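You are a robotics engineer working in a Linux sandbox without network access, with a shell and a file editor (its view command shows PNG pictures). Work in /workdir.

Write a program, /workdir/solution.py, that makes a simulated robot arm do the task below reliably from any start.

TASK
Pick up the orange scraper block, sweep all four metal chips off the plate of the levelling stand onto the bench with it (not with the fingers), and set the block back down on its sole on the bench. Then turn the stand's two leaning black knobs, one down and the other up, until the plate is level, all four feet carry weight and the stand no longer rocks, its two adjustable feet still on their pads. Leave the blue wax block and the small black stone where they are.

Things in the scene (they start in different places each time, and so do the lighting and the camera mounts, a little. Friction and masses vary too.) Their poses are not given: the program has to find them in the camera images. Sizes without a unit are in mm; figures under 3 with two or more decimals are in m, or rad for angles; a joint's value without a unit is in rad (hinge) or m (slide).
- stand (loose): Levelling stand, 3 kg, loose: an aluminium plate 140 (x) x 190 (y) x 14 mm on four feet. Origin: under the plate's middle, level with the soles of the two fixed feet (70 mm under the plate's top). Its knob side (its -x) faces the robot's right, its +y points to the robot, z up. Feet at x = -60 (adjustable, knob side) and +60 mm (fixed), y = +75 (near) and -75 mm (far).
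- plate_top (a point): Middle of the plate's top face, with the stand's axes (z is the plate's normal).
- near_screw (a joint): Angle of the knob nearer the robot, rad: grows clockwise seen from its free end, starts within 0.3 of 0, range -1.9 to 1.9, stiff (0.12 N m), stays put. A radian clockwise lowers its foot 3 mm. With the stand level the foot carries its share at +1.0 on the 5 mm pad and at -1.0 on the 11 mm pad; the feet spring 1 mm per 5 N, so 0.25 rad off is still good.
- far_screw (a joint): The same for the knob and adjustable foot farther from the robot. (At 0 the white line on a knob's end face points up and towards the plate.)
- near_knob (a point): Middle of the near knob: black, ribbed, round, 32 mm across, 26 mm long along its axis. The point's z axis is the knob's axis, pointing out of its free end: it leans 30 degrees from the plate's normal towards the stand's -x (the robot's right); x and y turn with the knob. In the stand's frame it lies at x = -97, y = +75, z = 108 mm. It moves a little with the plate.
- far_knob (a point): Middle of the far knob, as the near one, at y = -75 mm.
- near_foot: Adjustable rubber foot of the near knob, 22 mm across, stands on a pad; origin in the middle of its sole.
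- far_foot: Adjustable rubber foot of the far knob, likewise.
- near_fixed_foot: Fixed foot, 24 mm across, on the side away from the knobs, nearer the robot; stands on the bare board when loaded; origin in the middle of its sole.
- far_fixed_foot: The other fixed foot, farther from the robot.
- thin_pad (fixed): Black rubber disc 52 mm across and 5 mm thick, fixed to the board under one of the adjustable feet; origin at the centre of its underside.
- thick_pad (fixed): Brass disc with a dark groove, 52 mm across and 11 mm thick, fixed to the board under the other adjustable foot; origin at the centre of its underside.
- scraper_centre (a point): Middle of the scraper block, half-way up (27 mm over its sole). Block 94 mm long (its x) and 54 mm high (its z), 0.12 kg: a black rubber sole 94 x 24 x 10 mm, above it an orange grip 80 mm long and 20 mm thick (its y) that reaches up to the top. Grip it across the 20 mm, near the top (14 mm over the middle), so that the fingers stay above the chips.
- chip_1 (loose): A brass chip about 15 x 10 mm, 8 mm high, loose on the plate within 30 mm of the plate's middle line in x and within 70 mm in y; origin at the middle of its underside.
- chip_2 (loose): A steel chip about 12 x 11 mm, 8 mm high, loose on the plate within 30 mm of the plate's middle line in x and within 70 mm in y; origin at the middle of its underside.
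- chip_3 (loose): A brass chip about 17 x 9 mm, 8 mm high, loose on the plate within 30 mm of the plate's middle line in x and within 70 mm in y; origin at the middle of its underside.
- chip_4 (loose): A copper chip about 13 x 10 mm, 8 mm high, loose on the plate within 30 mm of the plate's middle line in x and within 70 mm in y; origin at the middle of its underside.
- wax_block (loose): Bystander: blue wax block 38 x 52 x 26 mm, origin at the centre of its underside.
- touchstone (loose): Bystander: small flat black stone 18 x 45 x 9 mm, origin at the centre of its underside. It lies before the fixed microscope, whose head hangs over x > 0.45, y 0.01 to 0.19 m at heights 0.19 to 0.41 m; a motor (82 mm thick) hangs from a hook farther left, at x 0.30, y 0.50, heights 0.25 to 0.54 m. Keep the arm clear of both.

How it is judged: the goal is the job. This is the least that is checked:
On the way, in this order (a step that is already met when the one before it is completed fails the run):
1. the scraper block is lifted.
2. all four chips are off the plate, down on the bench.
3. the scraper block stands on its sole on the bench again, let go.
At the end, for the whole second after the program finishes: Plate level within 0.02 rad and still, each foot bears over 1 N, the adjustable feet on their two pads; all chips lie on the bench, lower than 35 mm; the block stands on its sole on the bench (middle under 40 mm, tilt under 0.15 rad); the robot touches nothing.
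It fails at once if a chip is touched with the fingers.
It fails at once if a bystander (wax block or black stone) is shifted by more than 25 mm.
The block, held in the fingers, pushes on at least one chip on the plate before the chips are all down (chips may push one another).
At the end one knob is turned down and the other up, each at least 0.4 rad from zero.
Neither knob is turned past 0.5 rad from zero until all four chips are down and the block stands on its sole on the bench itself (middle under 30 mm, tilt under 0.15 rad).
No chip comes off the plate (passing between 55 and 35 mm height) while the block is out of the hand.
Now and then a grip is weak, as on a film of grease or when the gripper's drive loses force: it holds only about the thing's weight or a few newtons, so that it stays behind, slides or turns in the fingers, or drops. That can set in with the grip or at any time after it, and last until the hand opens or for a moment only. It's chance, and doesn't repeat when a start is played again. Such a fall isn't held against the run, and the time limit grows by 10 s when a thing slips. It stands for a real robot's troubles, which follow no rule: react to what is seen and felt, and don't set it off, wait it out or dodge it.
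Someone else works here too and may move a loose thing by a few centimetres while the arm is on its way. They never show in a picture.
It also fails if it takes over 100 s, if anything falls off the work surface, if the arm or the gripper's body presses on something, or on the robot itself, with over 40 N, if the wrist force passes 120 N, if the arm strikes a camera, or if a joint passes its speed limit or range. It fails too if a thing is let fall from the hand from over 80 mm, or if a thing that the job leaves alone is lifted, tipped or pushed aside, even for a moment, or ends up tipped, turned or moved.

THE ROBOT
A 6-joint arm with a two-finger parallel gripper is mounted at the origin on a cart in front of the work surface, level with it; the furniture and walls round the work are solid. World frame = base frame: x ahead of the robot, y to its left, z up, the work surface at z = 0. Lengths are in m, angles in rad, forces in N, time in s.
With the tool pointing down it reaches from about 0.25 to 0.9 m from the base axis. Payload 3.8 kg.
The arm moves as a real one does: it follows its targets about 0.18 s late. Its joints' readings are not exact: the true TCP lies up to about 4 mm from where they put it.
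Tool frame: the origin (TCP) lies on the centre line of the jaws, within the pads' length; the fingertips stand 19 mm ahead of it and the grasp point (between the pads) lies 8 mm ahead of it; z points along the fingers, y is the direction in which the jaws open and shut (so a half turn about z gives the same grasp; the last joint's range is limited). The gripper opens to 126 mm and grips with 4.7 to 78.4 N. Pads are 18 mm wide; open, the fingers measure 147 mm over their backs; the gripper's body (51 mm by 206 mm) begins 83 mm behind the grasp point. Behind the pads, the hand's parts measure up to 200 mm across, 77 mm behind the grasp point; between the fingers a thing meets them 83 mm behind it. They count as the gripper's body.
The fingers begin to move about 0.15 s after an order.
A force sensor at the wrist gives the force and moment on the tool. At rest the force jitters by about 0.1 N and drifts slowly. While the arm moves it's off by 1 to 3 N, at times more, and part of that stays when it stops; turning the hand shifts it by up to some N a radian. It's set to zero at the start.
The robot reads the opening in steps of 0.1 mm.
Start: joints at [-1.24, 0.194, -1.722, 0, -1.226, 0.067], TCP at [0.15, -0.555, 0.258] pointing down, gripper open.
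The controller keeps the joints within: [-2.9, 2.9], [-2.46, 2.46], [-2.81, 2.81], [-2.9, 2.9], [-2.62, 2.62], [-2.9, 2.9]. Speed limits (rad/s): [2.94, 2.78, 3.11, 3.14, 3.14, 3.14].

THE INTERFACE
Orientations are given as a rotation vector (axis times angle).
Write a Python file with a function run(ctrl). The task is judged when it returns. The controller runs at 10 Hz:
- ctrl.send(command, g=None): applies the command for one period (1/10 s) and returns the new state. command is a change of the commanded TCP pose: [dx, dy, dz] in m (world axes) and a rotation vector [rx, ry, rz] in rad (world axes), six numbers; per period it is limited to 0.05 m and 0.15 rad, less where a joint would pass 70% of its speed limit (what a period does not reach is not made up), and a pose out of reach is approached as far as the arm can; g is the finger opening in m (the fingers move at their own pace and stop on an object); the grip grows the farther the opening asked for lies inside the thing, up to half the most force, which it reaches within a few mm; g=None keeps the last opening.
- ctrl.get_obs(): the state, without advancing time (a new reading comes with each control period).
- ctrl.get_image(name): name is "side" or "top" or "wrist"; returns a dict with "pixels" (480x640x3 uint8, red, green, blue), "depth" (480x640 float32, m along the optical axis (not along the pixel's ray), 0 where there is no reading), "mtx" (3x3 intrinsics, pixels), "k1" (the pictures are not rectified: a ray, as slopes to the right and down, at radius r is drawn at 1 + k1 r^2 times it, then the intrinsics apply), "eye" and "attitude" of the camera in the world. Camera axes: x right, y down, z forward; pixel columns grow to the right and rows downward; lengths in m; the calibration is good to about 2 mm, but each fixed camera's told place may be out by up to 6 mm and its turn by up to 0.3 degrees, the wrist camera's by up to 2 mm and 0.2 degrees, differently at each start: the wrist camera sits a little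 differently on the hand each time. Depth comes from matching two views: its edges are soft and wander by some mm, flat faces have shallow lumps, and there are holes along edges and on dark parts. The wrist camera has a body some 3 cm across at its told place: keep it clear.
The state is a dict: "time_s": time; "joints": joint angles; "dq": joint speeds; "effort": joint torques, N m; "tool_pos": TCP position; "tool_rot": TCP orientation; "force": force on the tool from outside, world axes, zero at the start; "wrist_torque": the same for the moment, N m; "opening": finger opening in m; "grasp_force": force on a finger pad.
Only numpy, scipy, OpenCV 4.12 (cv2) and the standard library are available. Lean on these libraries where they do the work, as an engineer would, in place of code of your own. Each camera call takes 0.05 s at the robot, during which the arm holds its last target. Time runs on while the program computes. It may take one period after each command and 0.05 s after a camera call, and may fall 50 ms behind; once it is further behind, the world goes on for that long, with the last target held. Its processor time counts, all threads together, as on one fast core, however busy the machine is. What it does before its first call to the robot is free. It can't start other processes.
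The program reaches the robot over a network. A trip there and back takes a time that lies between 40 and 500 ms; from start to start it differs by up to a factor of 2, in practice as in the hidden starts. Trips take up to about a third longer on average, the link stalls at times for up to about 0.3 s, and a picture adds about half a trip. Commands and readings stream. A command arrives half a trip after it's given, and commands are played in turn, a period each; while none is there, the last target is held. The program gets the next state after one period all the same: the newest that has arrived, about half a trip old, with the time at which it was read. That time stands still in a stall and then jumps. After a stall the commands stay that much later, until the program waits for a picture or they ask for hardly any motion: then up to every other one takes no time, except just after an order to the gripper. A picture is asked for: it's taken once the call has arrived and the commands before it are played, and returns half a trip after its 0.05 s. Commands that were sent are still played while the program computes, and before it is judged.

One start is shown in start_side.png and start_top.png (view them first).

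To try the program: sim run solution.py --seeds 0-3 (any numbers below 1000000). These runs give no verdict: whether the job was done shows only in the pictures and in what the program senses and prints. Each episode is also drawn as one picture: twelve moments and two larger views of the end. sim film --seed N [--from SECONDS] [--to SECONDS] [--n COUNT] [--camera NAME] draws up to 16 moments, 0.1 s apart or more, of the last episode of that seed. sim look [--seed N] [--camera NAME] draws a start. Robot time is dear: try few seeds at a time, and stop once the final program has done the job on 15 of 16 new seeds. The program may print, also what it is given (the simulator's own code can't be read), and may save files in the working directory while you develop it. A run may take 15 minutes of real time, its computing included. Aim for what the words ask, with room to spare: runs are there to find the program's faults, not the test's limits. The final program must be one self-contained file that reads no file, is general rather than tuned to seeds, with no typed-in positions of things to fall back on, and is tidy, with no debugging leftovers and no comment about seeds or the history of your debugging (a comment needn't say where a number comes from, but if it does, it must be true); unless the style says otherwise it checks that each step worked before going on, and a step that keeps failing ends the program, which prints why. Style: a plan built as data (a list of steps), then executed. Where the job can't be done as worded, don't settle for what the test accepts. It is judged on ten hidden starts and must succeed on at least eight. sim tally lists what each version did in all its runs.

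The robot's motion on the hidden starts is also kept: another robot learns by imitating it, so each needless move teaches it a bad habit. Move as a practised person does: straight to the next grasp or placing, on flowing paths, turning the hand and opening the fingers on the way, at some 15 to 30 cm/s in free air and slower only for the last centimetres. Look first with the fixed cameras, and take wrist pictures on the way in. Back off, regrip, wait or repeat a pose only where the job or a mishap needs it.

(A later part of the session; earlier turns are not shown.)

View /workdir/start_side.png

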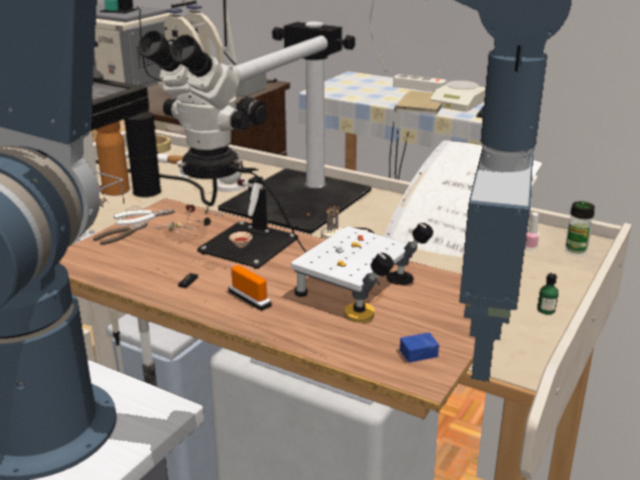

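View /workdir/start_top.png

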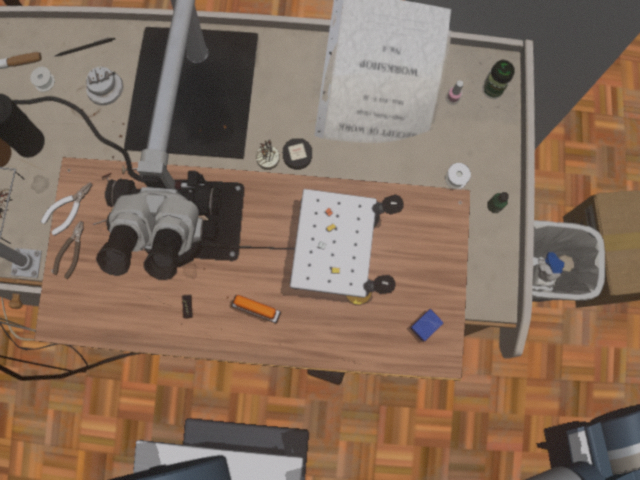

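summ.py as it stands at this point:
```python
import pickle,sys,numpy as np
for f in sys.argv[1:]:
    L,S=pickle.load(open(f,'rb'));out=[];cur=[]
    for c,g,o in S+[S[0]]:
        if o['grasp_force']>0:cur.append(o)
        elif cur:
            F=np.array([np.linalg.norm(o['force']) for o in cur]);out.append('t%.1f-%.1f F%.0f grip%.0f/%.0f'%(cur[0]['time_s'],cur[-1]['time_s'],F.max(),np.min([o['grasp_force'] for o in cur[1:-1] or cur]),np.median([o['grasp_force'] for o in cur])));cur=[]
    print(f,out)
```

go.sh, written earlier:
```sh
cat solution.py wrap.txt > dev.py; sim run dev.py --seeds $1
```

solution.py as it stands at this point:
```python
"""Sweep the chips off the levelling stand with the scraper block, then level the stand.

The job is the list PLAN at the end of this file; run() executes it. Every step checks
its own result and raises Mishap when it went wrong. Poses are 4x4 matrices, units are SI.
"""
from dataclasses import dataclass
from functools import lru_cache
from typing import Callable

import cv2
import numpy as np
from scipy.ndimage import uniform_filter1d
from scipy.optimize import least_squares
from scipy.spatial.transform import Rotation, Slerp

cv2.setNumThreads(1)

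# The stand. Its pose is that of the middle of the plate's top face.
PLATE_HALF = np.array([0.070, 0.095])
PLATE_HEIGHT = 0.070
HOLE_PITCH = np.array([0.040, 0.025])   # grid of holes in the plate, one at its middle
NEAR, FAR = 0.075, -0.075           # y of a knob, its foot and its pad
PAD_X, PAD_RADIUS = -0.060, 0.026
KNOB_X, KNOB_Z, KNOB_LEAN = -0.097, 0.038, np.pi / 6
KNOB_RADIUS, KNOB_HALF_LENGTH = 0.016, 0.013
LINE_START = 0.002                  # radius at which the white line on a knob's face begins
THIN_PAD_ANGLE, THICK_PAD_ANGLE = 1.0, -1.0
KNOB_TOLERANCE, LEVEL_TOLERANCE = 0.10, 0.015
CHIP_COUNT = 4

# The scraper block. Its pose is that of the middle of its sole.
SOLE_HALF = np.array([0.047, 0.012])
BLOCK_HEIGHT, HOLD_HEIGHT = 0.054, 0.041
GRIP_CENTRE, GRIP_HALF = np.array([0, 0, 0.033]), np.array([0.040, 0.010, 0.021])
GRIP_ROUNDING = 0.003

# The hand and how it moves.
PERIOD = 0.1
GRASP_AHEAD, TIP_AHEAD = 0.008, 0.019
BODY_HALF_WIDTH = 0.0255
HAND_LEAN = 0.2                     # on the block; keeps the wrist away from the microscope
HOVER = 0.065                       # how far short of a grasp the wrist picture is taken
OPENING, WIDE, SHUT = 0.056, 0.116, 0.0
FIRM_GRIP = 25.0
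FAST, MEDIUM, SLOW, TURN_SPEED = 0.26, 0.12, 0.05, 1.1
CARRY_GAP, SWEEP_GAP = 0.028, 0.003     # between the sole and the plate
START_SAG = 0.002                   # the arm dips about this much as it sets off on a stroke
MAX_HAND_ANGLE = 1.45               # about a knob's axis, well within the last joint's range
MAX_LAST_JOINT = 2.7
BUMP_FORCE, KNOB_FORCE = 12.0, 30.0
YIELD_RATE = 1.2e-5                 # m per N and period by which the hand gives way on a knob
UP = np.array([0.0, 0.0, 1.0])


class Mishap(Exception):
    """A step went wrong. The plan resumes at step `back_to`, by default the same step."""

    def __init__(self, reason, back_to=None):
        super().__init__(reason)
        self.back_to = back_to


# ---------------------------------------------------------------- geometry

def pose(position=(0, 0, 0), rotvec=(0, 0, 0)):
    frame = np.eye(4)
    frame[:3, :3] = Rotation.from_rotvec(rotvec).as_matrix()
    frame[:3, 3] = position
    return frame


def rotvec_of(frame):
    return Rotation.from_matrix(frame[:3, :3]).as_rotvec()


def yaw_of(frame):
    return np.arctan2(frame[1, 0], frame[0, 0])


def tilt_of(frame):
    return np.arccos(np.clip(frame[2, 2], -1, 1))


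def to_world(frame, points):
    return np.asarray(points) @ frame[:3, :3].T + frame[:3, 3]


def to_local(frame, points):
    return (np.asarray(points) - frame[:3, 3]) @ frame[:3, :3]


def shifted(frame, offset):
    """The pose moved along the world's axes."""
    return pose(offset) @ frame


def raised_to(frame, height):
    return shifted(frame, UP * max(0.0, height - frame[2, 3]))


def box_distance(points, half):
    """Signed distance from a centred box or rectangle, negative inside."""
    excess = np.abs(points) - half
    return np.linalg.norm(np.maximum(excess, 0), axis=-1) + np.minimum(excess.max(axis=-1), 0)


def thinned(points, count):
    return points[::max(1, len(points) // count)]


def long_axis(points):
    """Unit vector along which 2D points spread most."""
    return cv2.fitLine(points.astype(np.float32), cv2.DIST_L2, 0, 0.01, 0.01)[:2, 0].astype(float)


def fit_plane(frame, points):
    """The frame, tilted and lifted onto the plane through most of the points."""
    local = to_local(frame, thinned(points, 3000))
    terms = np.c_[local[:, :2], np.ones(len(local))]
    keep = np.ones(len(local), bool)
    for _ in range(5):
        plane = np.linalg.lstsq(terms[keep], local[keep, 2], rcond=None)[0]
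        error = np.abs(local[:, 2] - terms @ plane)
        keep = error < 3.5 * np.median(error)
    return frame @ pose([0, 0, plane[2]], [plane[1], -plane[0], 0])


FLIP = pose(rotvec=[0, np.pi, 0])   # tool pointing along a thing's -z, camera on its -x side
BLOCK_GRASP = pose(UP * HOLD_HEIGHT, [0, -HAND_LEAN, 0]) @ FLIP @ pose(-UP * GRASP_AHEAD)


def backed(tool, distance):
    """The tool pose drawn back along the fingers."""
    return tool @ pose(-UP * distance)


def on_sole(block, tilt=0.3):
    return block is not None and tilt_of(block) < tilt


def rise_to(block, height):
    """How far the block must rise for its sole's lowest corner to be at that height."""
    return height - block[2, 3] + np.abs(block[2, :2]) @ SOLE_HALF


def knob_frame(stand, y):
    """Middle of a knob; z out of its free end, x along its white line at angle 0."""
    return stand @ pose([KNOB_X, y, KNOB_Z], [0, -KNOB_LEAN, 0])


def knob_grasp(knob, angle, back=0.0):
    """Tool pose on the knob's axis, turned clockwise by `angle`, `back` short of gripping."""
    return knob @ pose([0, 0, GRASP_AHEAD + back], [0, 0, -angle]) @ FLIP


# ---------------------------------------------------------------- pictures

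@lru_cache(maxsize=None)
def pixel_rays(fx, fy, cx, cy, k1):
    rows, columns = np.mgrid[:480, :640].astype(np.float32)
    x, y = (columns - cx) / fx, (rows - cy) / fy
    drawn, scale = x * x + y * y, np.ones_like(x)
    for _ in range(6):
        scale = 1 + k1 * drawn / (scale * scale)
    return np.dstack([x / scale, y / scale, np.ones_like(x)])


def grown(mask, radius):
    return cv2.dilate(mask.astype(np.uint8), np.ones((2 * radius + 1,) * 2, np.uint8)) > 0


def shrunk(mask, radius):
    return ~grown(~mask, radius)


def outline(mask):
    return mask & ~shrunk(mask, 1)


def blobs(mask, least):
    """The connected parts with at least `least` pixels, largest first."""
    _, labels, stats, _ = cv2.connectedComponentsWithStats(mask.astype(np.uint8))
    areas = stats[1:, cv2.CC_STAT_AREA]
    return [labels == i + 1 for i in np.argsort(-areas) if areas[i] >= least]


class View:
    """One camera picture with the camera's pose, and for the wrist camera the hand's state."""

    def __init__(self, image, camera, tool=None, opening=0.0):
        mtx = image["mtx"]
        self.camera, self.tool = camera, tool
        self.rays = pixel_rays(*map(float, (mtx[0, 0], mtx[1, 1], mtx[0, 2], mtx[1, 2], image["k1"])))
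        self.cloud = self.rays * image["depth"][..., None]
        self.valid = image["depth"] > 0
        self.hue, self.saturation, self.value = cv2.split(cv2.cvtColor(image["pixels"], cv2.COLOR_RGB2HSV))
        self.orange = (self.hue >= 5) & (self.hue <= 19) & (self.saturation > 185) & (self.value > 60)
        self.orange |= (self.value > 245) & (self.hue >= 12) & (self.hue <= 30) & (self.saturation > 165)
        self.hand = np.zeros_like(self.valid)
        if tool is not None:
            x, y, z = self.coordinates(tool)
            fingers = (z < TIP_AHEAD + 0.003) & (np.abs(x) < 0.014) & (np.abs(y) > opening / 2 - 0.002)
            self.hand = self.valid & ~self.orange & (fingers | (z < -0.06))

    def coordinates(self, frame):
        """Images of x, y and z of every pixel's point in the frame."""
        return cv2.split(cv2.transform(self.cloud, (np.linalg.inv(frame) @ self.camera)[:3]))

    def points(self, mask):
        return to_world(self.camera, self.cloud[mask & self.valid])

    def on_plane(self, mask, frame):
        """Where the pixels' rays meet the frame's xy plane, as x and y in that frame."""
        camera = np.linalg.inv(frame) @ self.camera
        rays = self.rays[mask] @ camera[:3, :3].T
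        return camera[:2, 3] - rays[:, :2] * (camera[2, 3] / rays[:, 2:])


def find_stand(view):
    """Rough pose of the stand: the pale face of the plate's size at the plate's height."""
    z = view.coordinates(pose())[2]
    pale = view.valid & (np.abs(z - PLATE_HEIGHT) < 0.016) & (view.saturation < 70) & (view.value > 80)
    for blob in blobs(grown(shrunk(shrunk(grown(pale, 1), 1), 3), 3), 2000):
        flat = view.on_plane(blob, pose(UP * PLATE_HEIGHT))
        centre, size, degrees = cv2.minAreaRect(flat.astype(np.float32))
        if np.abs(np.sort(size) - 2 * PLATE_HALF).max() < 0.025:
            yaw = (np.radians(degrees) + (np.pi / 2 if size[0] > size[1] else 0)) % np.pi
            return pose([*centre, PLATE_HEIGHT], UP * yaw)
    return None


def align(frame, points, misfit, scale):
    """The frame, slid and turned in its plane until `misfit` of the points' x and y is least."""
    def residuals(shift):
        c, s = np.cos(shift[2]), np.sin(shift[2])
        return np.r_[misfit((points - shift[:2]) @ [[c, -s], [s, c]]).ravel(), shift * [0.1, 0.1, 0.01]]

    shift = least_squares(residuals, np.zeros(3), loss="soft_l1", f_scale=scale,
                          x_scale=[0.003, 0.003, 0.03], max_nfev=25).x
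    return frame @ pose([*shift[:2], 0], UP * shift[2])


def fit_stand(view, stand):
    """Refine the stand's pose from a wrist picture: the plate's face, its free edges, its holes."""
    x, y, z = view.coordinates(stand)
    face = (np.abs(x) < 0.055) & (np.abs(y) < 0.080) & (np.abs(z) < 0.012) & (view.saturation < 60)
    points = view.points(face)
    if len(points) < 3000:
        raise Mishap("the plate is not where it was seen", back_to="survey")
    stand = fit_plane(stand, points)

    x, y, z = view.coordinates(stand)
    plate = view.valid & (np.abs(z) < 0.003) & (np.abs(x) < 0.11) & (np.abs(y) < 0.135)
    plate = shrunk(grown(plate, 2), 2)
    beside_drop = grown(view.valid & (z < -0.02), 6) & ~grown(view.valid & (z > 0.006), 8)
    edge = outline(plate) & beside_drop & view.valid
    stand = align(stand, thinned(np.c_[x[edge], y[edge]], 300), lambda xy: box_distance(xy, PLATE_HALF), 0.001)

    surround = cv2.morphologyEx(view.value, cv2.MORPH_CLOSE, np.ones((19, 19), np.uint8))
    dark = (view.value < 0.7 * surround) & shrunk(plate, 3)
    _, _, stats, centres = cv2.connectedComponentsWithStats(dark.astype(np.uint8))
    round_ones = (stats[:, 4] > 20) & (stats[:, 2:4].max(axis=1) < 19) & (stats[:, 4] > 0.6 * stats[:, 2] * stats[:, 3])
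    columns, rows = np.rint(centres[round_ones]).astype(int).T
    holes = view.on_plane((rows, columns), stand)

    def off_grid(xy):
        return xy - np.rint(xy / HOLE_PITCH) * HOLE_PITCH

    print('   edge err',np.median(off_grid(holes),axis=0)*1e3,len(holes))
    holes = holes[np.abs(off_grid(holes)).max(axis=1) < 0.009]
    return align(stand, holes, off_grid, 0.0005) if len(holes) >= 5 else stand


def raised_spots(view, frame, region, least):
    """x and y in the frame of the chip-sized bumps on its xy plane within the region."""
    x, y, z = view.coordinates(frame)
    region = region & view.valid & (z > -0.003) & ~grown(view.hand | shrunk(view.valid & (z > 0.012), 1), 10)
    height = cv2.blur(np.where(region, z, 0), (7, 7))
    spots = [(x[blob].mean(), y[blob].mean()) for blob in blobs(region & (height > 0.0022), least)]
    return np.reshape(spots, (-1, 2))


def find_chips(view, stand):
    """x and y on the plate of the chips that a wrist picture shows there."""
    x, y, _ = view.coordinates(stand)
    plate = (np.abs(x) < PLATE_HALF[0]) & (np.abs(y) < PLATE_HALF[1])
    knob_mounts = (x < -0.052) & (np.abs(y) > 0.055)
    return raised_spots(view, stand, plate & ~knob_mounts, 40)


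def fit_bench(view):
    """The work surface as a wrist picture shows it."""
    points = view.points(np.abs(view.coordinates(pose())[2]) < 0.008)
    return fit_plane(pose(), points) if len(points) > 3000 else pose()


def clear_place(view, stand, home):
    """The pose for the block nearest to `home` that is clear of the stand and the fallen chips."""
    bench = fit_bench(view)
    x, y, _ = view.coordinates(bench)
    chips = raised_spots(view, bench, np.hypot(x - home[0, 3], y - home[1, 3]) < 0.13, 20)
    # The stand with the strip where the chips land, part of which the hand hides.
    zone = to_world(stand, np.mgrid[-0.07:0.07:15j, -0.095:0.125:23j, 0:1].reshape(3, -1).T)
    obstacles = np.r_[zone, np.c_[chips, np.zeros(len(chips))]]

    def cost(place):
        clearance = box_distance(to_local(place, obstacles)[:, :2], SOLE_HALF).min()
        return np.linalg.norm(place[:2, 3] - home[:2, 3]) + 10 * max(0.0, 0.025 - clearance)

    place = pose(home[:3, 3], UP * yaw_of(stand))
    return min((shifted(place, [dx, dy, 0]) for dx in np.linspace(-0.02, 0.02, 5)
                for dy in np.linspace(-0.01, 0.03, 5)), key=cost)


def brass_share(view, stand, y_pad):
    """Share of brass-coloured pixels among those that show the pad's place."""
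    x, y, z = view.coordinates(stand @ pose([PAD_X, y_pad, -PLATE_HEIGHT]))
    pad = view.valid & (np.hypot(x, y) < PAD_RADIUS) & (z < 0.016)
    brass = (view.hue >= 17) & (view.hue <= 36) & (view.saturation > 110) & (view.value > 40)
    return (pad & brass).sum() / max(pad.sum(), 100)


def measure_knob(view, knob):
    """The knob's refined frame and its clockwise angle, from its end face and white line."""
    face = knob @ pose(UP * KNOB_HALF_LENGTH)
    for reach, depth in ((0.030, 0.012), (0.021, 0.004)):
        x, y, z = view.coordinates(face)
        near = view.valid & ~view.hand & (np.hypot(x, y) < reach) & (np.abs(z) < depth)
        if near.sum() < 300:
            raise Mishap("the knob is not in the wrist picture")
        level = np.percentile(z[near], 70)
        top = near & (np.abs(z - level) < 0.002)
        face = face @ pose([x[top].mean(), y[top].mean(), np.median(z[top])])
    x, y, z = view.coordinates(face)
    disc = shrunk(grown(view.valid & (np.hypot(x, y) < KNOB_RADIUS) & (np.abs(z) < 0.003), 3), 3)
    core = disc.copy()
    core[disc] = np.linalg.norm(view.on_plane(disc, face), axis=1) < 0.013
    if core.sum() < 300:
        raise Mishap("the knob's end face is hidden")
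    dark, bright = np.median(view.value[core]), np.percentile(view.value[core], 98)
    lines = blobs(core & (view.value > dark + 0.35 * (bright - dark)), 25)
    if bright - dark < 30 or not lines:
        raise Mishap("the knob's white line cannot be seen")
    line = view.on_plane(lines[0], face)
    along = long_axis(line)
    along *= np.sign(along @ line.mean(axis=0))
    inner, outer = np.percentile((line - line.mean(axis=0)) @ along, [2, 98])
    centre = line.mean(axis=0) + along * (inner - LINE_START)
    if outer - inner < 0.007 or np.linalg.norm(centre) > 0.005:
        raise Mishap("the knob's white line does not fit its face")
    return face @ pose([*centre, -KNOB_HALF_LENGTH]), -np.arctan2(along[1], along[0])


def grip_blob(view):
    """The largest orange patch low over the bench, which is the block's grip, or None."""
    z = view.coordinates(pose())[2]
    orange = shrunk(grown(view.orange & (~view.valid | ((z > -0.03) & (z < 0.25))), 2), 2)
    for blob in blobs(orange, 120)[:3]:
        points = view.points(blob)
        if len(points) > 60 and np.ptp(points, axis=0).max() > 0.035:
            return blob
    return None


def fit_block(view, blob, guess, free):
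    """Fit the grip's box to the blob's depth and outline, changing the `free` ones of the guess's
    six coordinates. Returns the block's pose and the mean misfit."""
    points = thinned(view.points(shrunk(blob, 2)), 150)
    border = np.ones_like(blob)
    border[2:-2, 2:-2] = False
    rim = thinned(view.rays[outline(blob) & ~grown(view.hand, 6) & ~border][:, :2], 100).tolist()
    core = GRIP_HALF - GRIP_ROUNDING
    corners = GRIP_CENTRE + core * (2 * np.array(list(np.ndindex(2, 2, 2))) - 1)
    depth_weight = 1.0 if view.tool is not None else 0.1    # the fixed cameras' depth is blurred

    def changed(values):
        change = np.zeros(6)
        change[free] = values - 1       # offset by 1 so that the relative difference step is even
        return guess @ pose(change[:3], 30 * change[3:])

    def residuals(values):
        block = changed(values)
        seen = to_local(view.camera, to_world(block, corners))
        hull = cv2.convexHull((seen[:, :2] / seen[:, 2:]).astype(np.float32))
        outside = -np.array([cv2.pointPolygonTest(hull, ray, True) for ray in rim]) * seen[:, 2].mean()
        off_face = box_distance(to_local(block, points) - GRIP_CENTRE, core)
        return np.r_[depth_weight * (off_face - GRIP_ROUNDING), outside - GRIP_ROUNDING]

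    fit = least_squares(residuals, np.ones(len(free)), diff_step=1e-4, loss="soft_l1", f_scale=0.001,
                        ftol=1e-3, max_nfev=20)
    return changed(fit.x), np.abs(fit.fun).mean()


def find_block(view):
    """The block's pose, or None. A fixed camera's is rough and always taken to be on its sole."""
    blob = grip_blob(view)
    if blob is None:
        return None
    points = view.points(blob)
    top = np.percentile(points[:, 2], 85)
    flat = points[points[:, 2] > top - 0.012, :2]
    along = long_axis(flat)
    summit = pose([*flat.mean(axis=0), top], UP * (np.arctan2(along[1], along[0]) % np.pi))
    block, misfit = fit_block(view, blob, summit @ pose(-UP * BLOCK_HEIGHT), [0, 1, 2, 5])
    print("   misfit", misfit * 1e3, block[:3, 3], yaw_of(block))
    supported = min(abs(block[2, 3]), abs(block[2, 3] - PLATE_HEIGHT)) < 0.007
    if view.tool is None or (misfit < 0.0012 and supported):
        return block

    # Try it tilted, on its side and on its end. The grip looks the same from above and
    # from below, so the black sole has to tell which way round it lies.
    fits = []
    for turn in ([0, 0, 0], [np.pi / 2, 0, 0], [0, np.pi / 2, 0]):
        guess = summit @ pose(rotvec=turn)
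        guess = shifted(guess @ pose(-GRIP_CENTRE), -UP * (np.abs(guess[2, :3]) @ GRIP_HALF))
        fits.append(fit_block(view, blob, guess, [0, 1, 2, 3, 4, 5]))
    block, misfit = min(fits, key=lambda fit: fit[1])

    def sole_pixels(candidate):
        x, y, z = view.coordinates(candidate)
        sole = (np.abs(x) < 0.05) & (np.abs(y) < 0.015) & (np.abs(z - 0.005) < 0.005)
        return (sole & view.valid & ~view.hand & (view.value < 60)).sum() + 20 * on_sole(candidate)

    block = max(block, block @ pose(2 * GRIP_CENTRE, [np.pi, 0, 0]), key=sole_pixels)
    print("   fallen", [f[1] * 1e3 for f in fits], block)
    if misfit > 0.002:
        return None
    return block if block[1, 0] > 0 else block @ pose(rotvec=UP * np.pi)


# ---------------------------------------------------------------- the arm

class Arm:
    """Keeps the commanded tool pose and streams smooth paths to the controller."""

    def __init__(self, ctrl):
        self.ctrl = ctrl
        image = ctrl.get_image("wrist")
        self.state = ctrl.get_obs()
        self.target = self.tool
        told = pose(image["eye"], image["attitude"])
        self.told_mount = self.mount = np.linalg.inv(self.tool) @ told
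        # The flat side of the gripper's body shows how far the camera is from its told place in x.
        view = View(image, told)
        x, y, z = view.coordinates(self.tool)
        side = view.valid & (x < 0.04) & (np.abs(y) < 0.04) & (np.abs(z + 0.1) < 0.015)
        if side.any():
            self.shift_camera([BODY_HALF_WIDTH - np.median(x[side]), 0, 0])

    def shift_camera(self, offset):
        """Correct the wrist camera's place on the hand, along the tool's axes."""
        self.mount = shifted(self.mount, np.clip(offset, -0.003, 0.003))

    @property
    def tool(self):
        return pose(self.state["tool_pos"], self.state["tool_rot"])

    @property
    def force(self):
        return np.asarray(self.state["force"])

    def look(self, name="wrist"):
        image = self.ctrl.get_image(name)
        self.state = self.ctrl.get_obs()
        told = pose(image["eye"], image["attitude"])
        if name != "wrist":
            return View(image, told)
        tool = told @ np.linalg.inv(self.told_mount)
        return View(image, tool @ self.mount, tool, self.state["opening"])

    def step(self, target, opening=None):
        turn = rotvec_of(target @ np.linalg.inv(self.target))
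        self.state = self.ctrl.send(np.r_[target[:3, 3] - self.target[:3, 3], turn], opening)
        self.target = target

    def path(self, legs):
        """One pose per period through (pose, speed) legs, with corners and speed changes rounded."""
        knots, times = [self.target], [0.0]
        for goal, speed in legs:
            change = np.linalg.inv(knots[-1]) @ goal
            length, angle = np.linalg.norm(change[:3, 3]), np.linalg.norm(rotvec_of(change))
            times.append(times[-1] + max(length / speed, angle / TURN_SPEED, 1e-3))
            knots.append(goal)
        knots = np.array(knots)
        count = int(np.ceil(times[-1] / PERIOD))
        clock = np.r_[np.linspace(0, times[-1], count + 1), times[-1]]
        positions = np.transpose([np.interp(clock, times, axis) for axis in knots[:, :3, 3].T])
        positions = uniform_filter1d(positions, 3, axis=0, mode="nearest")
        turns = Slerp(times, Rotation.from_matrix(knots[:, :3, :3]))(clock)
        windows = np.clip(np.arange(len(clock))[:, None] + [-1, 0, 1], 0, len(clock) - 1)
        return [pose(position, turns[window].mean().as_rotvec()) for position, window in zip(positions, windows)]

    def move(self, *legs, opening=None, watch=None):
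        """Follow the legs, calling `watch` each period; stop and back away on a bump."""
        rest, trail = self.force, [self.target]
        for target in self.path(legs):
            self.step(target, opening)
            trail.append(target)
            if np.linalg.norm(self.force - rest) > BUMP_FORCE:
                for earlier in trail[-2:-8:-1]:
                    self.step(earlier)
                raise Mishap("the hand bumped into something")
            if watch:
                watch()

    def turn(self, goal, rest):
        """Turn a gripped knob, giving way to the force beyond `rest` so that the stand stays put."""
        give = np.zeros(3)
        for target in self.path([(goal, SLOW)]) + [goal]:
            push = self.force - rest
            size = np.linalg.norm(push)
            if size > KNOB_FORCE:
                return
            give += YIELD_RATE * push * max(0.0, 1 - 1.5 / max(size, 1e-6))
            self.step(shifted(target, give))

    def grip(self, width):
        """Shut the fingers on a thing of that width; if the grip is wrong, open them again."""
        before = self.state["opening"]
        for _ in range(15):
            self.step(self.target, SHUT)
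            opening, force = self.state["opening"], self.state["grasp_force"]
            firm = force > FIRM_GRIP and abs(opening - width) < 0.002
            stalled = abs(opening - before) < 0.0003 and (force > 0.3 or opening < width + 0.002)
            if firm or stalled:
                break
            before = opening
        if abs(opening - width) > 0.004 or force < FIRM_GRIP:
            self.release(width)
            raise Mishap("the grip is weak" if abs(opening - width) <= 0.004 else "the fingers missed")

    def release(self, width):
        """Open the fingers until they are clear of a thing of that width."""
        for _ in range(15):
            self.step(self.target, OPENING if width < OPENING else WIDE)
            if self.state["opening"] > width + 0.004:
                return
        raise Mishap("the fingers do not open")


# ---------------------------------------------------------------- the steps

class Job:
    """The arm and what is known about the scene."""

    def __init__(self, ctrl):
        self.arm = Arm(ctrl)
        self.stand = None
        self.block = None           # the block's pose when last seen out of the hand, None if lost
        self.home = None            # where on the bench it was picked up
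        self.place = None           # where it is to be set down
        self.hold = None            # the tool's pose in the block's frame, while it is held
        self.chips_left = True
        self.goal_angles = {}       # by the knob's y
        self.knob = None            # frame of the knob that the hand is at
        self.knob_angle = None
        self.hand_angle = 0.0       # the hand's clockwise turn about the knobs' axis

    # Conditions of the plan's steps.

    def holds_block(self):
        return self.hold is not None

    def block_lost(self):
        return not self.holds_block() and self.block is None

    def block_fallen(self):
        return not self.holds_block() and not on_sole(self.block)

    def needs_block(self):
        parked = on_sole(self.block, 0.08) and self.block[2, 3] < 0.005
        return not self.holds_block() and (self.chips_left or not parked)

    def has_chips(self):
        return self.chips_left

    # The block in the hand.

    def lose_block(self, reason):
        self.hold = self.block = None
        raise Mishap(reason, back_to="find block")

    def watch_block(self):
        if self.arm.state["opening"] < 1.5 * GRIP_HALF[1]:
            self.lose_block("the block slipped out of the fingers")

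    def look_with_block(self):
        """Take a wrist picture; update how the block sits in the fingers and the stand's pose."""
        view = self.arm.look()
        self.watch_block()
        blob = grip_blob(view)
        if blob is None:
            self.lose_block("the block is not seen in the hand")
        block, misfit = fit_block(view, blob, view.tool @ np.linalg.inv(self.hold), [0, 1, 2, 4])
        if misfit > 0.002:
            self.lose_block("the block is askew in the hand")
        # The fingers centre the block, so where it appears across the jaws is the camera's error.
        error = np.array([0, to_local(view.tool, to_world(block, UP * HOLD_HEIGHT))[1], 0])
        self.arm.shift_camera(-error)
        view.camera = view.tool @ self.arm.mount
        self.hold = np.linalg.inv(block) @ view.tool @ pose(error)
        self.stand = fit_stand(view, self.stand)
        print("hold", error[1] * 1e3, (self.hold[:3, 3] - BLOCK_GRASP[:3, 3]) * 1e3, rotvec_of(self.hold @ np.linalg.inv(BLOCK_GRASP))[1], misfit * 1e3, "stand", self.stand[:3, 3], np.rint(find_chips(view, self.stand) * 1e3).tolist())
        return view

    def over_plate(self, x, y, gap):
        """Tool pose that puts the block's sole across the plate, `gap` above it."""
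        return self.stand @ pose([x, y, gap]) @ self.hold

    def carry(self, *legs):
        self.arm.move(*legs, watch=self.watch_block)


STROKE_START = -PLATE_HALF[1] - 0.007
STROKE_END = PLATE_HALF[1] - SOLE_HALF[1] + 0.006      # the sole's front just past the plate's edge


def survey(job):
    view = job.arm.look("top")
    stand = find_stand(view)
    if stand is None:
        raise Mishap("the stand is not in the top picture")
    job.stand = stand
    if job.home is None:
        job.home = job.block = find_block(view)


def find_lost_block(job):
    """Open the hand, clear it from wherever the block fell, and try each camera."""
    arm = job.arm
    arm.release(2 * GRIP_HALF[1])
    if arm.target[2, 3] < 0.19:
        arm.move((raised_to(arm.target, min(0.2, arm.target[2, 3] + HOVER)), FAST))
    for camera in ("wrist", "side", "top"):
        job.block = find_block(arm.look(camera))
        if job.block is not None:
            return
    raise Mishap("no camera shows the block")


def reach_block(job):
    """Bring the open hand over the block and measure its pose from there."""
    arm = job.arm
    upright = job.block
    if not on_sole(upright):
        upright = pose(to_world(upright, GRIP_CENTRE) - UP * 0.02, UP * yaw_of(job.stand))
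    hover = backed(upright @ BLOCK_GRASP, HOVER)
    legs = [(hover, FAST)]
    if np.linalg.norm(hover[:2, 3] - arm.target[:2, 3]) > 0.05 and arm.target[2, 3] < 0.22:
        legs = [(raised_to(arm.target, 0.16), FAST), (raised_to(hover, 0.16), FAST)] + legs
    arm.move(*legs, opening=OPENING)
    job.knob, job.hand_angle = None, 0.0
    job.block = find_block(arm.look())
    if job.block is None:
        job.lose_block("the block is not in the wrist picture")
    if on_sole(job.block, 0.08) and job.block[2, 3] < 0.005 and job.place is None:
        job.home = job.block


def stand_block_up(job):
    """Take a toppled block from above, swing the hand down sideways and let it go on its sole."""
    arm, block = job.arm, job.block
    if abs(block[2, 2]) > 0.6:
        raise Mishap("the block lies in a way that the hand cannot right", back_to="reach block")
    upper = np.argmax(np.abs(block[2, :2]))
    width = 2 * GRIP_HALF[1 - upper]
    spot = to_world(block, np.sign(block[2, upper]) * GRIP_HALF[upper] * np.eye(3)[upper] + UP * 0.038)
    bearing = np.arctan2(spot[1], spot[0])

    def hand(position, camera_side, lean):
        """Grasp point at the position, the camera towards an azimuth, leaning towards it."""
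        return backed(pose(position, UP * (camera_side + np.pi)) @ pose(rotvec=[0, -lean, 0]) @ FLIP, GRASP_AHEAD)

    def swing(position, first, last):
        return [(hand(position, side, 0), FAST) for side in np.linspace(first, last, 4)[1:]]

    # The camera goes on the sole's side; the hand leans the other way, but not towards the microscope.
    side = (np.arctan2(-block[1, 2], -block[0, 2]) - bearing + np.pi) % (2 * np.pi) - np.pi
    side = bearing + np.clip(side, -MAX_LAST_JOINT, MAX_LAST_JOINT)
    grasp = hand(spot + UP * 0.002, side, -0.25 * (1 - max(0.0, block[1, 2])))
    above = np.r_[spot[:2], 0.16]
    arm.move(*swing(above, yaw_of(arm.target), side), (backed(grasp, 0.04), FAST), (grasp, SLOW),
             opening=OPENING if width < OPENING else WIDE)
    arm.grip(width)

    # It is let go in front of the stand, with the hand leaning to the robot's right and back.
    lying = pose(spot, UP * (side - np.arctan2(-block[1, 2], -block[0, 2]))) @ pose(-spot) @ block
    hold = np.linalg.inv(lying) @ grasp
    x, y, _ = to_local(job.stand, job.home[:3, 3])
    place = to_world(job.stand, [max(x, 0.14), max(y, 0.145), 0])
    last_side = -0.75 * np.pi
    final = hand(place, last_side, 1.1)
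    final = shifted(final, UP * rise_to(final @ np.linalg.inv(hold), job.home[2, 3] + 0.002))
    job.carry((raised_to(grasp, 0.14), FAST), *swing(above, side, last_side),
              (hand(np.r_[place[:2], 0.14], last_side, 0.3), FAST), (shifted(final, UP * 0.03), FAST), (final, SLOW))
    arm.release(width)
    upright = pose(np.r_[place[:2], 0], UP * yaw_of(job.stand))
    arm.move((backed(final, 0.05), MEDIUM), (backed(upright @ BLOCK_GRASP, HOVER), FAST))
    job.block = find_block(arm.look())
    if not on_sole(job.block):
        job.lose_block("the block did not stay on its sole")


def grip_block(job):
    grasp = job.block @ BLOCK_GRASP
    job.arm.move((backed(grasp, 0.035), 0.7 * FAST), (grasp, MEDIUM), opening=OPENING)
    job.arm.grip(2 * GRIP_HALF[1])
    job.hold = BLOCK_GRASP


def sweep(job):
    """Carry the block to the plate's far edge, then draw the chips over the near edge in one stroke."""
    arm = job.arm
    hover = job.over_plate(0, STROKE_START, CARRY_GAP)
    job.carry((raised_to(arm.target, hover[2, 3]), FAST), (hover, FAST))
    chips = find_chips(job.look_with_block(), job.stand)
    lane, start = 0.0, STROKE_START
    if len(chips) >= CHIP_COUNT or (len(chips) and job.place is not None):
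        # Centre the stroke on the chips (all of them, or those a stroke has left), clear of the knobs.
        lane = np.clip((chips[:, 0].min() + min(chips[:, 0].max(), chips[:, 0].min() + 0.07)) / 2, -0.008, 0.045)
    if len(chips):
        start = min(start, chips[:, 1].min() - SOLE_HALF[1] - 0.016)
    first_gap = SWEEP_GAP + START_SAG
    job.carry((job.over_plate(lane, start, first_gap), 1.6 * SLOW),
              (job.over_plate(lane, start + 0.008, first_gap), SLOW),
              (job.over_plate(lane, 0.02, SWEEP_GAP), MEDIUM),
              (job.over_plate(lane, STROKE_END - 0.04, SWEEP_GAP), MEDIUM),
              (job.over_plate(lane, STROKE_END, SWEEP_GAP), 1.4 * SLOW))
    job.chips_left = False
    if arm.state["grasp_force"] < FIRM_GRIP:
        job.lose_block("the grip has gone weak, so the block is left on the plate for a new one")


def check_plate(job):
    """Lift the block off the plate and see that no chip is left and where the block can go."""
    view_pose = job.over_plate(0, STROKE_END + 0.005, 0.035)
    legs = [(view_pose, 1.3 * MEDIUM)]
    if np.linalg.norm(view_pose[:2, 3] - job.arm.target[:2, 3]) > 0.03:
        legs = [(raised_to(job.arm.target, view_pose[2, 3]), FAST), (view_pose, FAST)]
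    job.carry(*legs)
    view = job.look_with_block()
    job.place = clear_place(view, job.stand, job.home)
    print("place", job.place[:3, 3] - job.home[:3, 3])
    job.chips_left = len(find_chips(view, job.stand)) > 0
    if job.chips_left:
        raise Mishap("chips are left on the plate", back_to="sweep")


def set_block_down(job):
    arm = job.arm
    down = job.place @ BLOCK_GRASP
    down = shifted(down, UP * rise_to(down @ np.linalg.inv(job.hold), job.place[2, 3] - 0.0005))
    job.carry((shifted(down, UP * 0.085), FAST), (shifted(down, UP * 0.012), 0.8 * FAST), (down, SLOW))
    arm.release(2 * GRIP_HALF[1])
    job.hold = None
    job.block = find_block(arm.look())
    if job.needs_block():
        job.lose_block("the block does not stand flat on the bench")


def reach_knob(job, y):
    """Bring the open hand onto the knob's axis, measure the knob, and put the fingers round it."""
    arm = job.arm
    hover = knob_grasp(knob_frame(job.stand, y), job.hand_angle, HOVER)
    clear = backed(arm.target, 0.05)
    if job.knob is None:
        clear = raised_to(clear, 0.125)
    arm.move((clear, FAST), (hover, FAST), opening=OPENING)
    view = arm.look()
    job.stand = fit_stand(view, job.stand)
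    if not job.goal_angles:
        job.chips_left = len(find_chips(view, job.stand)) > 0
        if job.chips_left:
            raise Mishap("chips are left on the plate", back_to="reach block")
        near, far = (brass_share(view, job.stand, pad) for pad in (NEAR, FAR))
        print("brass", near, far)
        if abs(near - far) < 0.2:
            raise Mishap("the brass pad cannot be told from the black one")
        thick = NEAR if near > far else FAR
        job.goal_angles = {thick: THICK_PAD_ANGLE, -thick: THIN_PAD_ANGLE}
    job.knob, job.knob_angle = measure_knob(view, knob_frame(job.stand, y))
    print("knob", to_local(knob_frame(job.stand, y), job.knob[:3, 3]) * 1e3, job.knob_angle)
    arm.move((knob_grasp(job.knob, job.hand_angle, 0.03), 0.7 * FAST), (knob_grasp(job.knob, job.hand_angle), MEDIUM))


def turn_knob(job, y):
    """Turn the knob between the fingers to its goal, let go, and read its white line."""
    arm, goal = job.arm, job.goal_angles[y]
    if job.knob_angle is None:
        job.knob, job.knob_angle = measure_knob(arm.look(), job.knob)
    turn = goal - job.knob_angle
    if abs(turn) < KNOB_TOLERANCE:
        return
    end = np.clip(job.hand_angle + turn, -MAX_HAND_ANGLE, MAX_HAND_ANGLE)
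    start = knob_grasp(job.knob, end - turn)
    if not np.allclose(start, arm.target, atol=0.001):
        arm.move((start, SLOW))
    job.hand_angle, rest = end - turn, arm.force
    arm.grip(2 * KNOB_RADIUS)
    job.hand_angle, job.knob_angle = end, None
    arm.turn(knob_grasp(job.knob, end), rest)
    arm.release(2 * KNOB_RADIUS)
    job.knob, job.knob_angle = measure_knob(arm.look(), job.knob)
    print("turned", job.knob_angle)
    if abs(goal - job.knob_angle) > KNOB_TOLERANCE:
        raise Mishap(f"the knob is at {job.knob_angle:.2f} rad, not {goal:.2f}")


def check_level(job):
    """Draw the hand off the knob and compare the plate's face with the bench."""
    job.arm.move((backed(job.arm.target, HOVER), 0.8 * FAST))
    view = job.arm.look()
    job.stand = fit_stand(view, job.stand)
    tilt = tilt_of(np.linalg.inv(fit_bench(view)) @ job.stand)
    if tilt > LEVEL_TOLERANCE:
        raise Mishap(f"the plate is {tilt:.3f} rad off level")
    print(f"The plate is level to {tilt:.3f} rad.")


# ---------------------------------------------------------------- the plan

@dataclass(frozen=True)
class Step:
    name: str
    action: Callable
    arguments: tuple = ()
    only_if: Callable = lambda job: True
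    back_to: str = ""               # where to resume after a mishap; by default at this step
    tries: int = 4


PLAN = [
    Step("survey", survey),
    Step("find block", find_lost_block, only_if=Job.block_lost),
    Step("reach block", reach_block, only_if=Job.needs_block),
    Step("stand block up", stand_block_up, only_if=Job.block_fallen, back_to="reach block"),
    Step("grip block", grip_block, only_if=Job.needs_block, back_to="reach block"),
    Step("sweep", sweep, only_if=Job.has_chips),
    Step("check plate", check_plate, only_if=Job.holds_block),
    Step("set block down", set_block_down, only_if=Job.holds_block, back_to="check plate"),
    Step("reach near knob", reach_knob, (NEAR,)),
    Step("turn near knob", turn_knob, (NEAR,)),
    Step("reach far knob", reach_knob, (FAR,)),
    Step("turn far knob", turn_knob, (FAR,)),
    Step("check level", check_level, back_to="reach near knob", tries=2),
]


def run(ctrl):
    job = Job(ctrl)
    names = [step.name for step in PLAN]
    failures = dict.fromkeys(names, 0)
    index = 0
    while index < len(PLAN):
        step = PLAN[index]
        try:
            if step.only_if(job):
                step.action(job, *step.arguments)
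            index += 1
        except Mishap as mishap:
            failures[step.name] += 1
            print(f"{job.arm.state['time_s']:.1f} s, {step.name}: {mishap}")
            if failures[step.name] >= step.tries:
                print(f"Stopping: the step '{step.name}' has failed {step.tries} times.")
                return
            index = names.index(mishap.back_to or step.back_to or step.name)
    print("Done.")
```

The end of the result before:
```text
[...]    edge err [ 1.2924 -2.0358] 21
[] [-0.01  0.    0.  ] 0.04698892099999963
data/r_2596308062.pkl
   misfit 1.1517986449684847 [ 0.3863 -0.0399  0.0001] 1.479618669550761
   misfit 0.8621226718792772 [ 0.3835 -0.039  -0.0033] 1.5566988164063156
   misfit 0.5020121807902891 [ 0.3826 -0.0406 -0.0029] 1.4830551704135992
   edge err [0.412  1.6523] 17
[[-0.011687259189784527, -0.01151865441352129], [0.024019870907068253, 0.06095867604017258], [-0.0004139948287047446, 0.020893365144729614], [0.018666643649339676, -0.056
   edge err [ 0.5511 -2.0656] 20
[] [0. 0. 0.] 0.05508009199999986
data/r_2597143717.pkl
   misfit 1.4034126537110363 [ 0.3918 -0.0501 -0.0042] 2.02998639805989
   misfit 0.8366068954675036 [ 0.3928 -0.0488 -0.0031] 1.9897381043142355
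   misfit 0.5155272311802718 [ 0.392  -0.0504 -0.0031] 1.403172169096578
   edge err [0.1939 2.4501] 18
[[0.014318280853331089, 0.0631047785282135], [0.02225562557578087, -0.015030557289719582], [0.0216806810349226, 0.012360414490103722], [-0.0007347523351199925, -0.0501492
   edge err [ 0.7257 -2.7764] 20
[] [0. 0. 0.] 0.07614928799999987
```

```bash
cd /workdir; python - <<'E'
s=open('solution.py').read()
def rep(a,b):
    global s
    assert s.count(a)==1,a
    s=s.replace(a,b)
rep("        self.home = None   ","        self.parked = False         # whether the wrist camera saw it flat on the bench then\n        self.home = None   ")
rep('''        parked = on_sole(self.block, 0.08) and self.block[2, 3] < 0.005
        return not self.holds_block() and (self.chips_left or not parked)''','''        return not self.holds_block() and (self.chips_left or not self.parked)''')
rep('''    # The block in the hand.

    def lose_block(self, reason):
        self.hold = self.block = None
''','''    # Keeping track of the block.

    def look_for_block(self, camera="wrist"):
        self.block = find_block(self.arm.look(camera))
        self.parked = camera == "wrist" and on_sole(self.block, 0.06) and abs(self.block[2, 3]) < 0.007
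        return self.block is not None

    def lose_block(self, reason):
        self.hold = self.block = None
''')
rep('''    for camera in ("wrist", "side", "top"):
        job.block = find_block(arm.look(camera))
        if job.block is not None:
            return
    raise Mishap("no camera shows the block")''','''    if not any(job.look_for_block(camera) for camera in ("wrist", "side", "top")):
        raise Mishap("no camera shows the block")''')
rep('''    job.block = find_block(arm.look())
    if job.block is None:
''','''    if not job.look_for_block():
''')
rep("    if on_sole(job.block, 0.08) and job.block[2, 3] < 0.005 and job.place is None:\n        job.home = job.block\n","    if job.parked and job.home is None:\n        job.home = job.block\n")
rep('''    if job.home is None:
        job.home = job.block = find_block(view)''','''    if not job.holds_block() and not job.parked:
        job.block = find_block(view)''')
rep('''    job.block = find_block(arm.look())
    if not on_sole(job.block):
        job.lose_block("the block did not stay on its sole")''','''    if not job.look_for_block() or not on_sole(job.block):
        job.lose_block("the block did not stay on its sole")''')
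rep('''    job.block = find_block(arm.look())
    if job.needs_block():''','''    if not job.look_for_block() or not job.parked:''')
rep('''    if job.parked and job.home is None:
        job.home = job.block
''','''    if job.home is None:
        job.home = job.block if job.parked else pose([*job.block[:2, 3], 0])
''')
rep("    print('   edge err',np.median(off_grid(holes),axis=0)*1e3,len(holes))\n","")
open('solution.py','w').write(s)
E
sh go.sh 10-17 > log; grep -v -e misfit -e drawn log; python summ.py $(grep -o 'data/r_.*pkl' log)
```

```text
seed 10: ran (22.93 s, 0.41 s of it while the program computed)
  peaks (forces smoothed over 0.04 s; joint_speed as a share of its limit): {'wrist_N': 10.65, 'joint_speed': 0.32}
  printed:
    hold -0.4897313857850907 [-0.5601 -0.      0.4359] 0.011228575873434267 0.5393514097131701 stand [ 0.5781 -0.2147  0.0666] [[13.0, 58.0], [18.0, -22.0], [13.0, 11.0], [-9.0, -57.0]]
    hold 0.14590409200177545 [-0.6263 -0.      0.3869] 0.00788542823588307 0.5661135609050054 stand [ 0.5778 -0.2148  0.0673] []
    place [0. 0. 0.]
    brass 0.9225192569098324 0.0
    knob [ 0.3075 -0.0168 -0.0621] -0.09754735618275052
    turned -0.9951219625565424
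    knob [0.1382 0.0673 0.0086] 0.0907026370944892
    turned 0.9520780519071816
    The plate is level to 0.001 rad.
    Done.
    data/r_2933731925.pkl
seed 11: ran (23.22 s, 0.53 s of it while the program computed)
  peaks (forces smoothed over 0.04 s; joint_speed as a share of its limit): {'wrist_N': 13.27, 'joint_speed': 0.34}
  printed:
    hold 1.5303528105275706 [0.2133 0.     0.4251] 0.006448860347196819 0.5720497435110357 stand [ 0.5422 -0.1995  0.0675] [[-13.0, -16.0], [-10.0, 49.0], [1.0, 26.0], [6.0, -51.0]]
    hold 0.10340491121754657 [ 0.1224 -0.      0.3907] 0.0041387670022552305 0.5756358207422395 stand [ 0.5409 -0.1979  0.0673] []
    place [0. 0. 0.]
    brass 0.9251431087626596 0.0
    knob [-0.1079  0.0878 -0.5112] -0.0465486830310522
    turned -0.9437042430053802
    knob [ 2.8753 -3.5662 -1.3748] 0.053552238824667406
    turned 1.032003155095092
    The plate is level to 0.001 rad.
    Done.
    data/r_2943335619.pkl
seed 12: ran (22.72 s, 0.38 s of it while the program computed)
  peaks (forces smoothed over 0.04 s; joint_speed as a share of its limit): {'wrist_N': 12.72, 'joint_speed': 0.34}
  printed:
    hold 0.48864434360042697 [-0.5247 -0.      0.272 ] 0.010995687661525819 0.592351332365165 stand [ 0.5464 -0.1746  0.0685] [[-12.0, 53.0], [23.0, -11.0], [22.0, 14.0], [23.0, -52.0]]
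    hold 0.21849076672852707 [-0.492  -0.      0.3799] 0.008348198674106336 0.5924524778610853 stand [ 0.5469 -0.175   0.0689] []
    place [0. 0. 0.]
    brass 0.9125890736342043 0.0
    knob [ 0.3608  0.5754 -0.0041] 0.04366019422136467
    turned -1.0301181048547676
    knob [ 0.0911 -0.1272  0.4189] -0.2655790907312345
    turned 1.0222079800488275
    The plate is level to 0.004 rad.
    Done.
    data/r_2935380468.pkl
seed 13: ran (23.34 s, 0.51 s of it while the program computed)
  peaks (forces smoothed over 0.04 s; joint_speed as a share of its limit): {'wrist_N': 10.62, 'joint_speed': 0.32}; upsets: ['scraper was moved 32 mm at 2.2 s']
  printed:
    hold 1.9760868030718248 [-1.4543  0.      0.2424] 0.0036633372029859453 0.5496909454388678 stand [ 0.5712 -0.1794  0.0675] [[-3.0, 60.0], [-19.0, 23.0], [14.0, -10.0], [25.0, -60.0]]
    hold 0.02918576092741888 [-1.5867 -0.      0.1656] 0.0024328659468930577 0.5317284007606885 stand [ 0.5717 -0.1795  0.0675] []
    place [0. 0. 0.]
    brass 0.0 0.8837308347529813
    knob [-0.0122  0.635   0.1569] 0.19650561398242772
    turned 0.9879050748162641
    knob [ 0.1704 -0.5684  0.6493] -0.28499287814297397
    turned -0.9693587338974815
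    The plate is level to 0.002 rad.
    Done.
    data/r_2937738454.pkl
seed 14: ran (24.59 s, 0.49 s of it while the program computed)
  peaks (forces smoothed over 0.04 s; joint_speed as a share of its limit): {'wrist_N': 16.82, 'joint_speed': 0.35}
  printed:
    hold 0.9689000064730879 [-1.1113 -0.      0.4828] 0.001101604354892833 0.5775183980777071 stand [ 0.5688 -0.2071  0.0676] [[20.0, -17.0], [12.0, 51.0], [-23.0, -61.0], [8.0, 26.0]]
    hold 0.33799788904385775 [-0.9648 -0.      0.4182] 0.007070431699501876 0.5517545462842905 stand [ 0.5697 -0.2069  0.0682] []
    place [0. 0. 0.]
    brass 0.0 0.9000482858522453
    knob [-0.0499  0.6705 -0.1935] -0.26282330578147767
    turned 0.9970078270093989
    knob [ 0.0488 -0.4182  0.6081] 0.08500582679551037
    turned -0.9807945522485833
    The plate is level to 0.003 rad.
    Done.
    data/r_2976418832.pkl
seed 15: ran (23.79 s, 0.47 s of it while the program computed)
  peaks (forces smoothed over 0.04 s; joint_speed as a share of its limit): {'wrist_N': 20.31, 'joint_speed': 0.34}
  printed:
    hold -1.0864527380240074 [-0.9361 -0.      0.6539] 0.008383889465735102 0.7891779370447961 stand [ 0.5688 -0.1828  0.0701] [[24.0, 47.0], [-12.0, 21.0], [21.0, -16.0], [15.0, -52.0]]
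    hold 0.3561234551607865 [-1.2343 -0.      0.6186] 0.0025076841827798273 1.0215879475451175 stand [ 0.567  -0.1816  0.0707] []
    place [-0.01  0.    0.  ]
    brass 0.8681592039800995 0.0
    knob [ 0.2212 -0.3229 -0.9691] 0.10743926781402968
    turned -0.8937776971373077
    16.0 s, turn near knob: the knob is at -0.89 rad, not -1.00
    turned -0.9909825053426016
    knob [ 3.448  -7.0989 -1.6253] -0.062397936944751715
    turned 1.0750964979446103
    The plate is level to 0.006 rad.
    Done.
    data/r_2997416751.pkl
seed 16: ran (23.56 s, 0.31 s of it while the program computed)
  peaks (forces smoothed over 0.04 s; joint_speed as a share of its limit): {'wrist_N': 15.88, 'joint_speed': 0.35}; upsets: ['scraper was moved 20 mm at 2.1 s']
  printed:
    hold 0.6892609985958259 [-0.1275  0.      1.1214] -0.0030954802087723972 0.6524873672734031 stand [ 0.5613 -0.2028  0.0693] [[-10.0, -18.0], [10.0, 63.0], [-17.0, 16.0], [-6.0, -49.0]]
    hold -0.01626597594600986 [-0.4352 -0.      0.9772] -0.0008834977030369851 0.6326041131563468 stand [ 0.5612 -0.2032  0.0694] []
    place [-0.01  0.02  0.  ]
    brass 0.9103795153177869 0.0
    knob [ 0.2765  0.3205 -0.2653] 0.11377117807253592
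    turned -0.9987303253471677
    knob [ 0.2786 -0.4729  0.0931] -0.20722536764613883
    turned 0.9931595310544892
    The plate is level to 0.002 rad.
    Done.
    data/r_2984673892.pkl
seed 17: ran (24.22 s, 0.45 s of it while the program computed)
  peaks (forces smoothed over 0.04 s; joint_speed as a share of its limit): {'wrist_N': 13.74, 'joint_speed': 0.35}
  printed:
    hold 0.3754987349538409 [-0.6436  0.      0.5015] 0.014020236077288969 0.5800321310247044 stand [ 0.5731 -0.2178  0.0692] [[-2.0, -17.0], [25.0, 60.0], [5.0, 8.0], [15.0, -53.0]]
    hold 0.30272654201876986 [-0.7661 -0.      0.5356] 0.008941016023612495 0.5575383397727146 stand [ 0.5735 -0.2181  0.0691] []
    place [0. 0. 0.]
    brass 0.9091796875 0.0
    knob [-0.0988 -0.084   0.047 ] 0.09425259643727696
    turned -1.0275765569379374
    knob [ 0.0237 -0.3536 -0.1776] -0.2541800079334592
    turned 0.9985659831936564
    The plate is level to 0.003 rad.
    Done.
    data/r_2987671232.pkl
8 run
data/r_2933731925.pkl ['t4.4-11.4 F3 grip39/39', 't14.8-16.2 F11 grip39/39', 't18.9-20.4 F22 grip39/39']
data/r_2943335619.pkl ['t4.2-11.4 F4 grip39/39', 't14.7-16.2 F26 grip39/39', 't19.0-20.5 F22 grip39/39']
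data/r_2935380468.pkl ['t4.4-11.3 F4 grip39/39', 't14.5-16.0 F13 grip39/39', 't18.6-20.3 F9 grip39/39']
data/r_2937738454.pkl ['t4.5-11.7 F3 grip39/39', 't15.1-16.5 F11 grip39/39', 't19.3-20.5 F6 grip39/39']
data/r_2976418832.pkl ['t4.4-11.9 F5 grip39/39', 't15.7-17.5 F16 grip39/39', 't20.4-21.9 F4 grip39/39']
data/r_2997416751.pkl ['t4.2-11.0 F3 grip39/39', 't14.1-15.7 F11 grip39/39', 't16.7-17.3 F3 grip39/39', 't19.9-21.4 F21 grip39/39']
data/r_2984673892.pkl ['t4.2-11.2 F3 grip39/39', 't14.7-16.4 F16 grip39/39', 't19.2-20.9 F10 grip39/39']
data/r_2987671232.pkl ['t4.4-11.8 F4 grip39/39', 't15.3-16.9 F14 grip39/39', 't19.8-21.6 F11 grip39/39']
```

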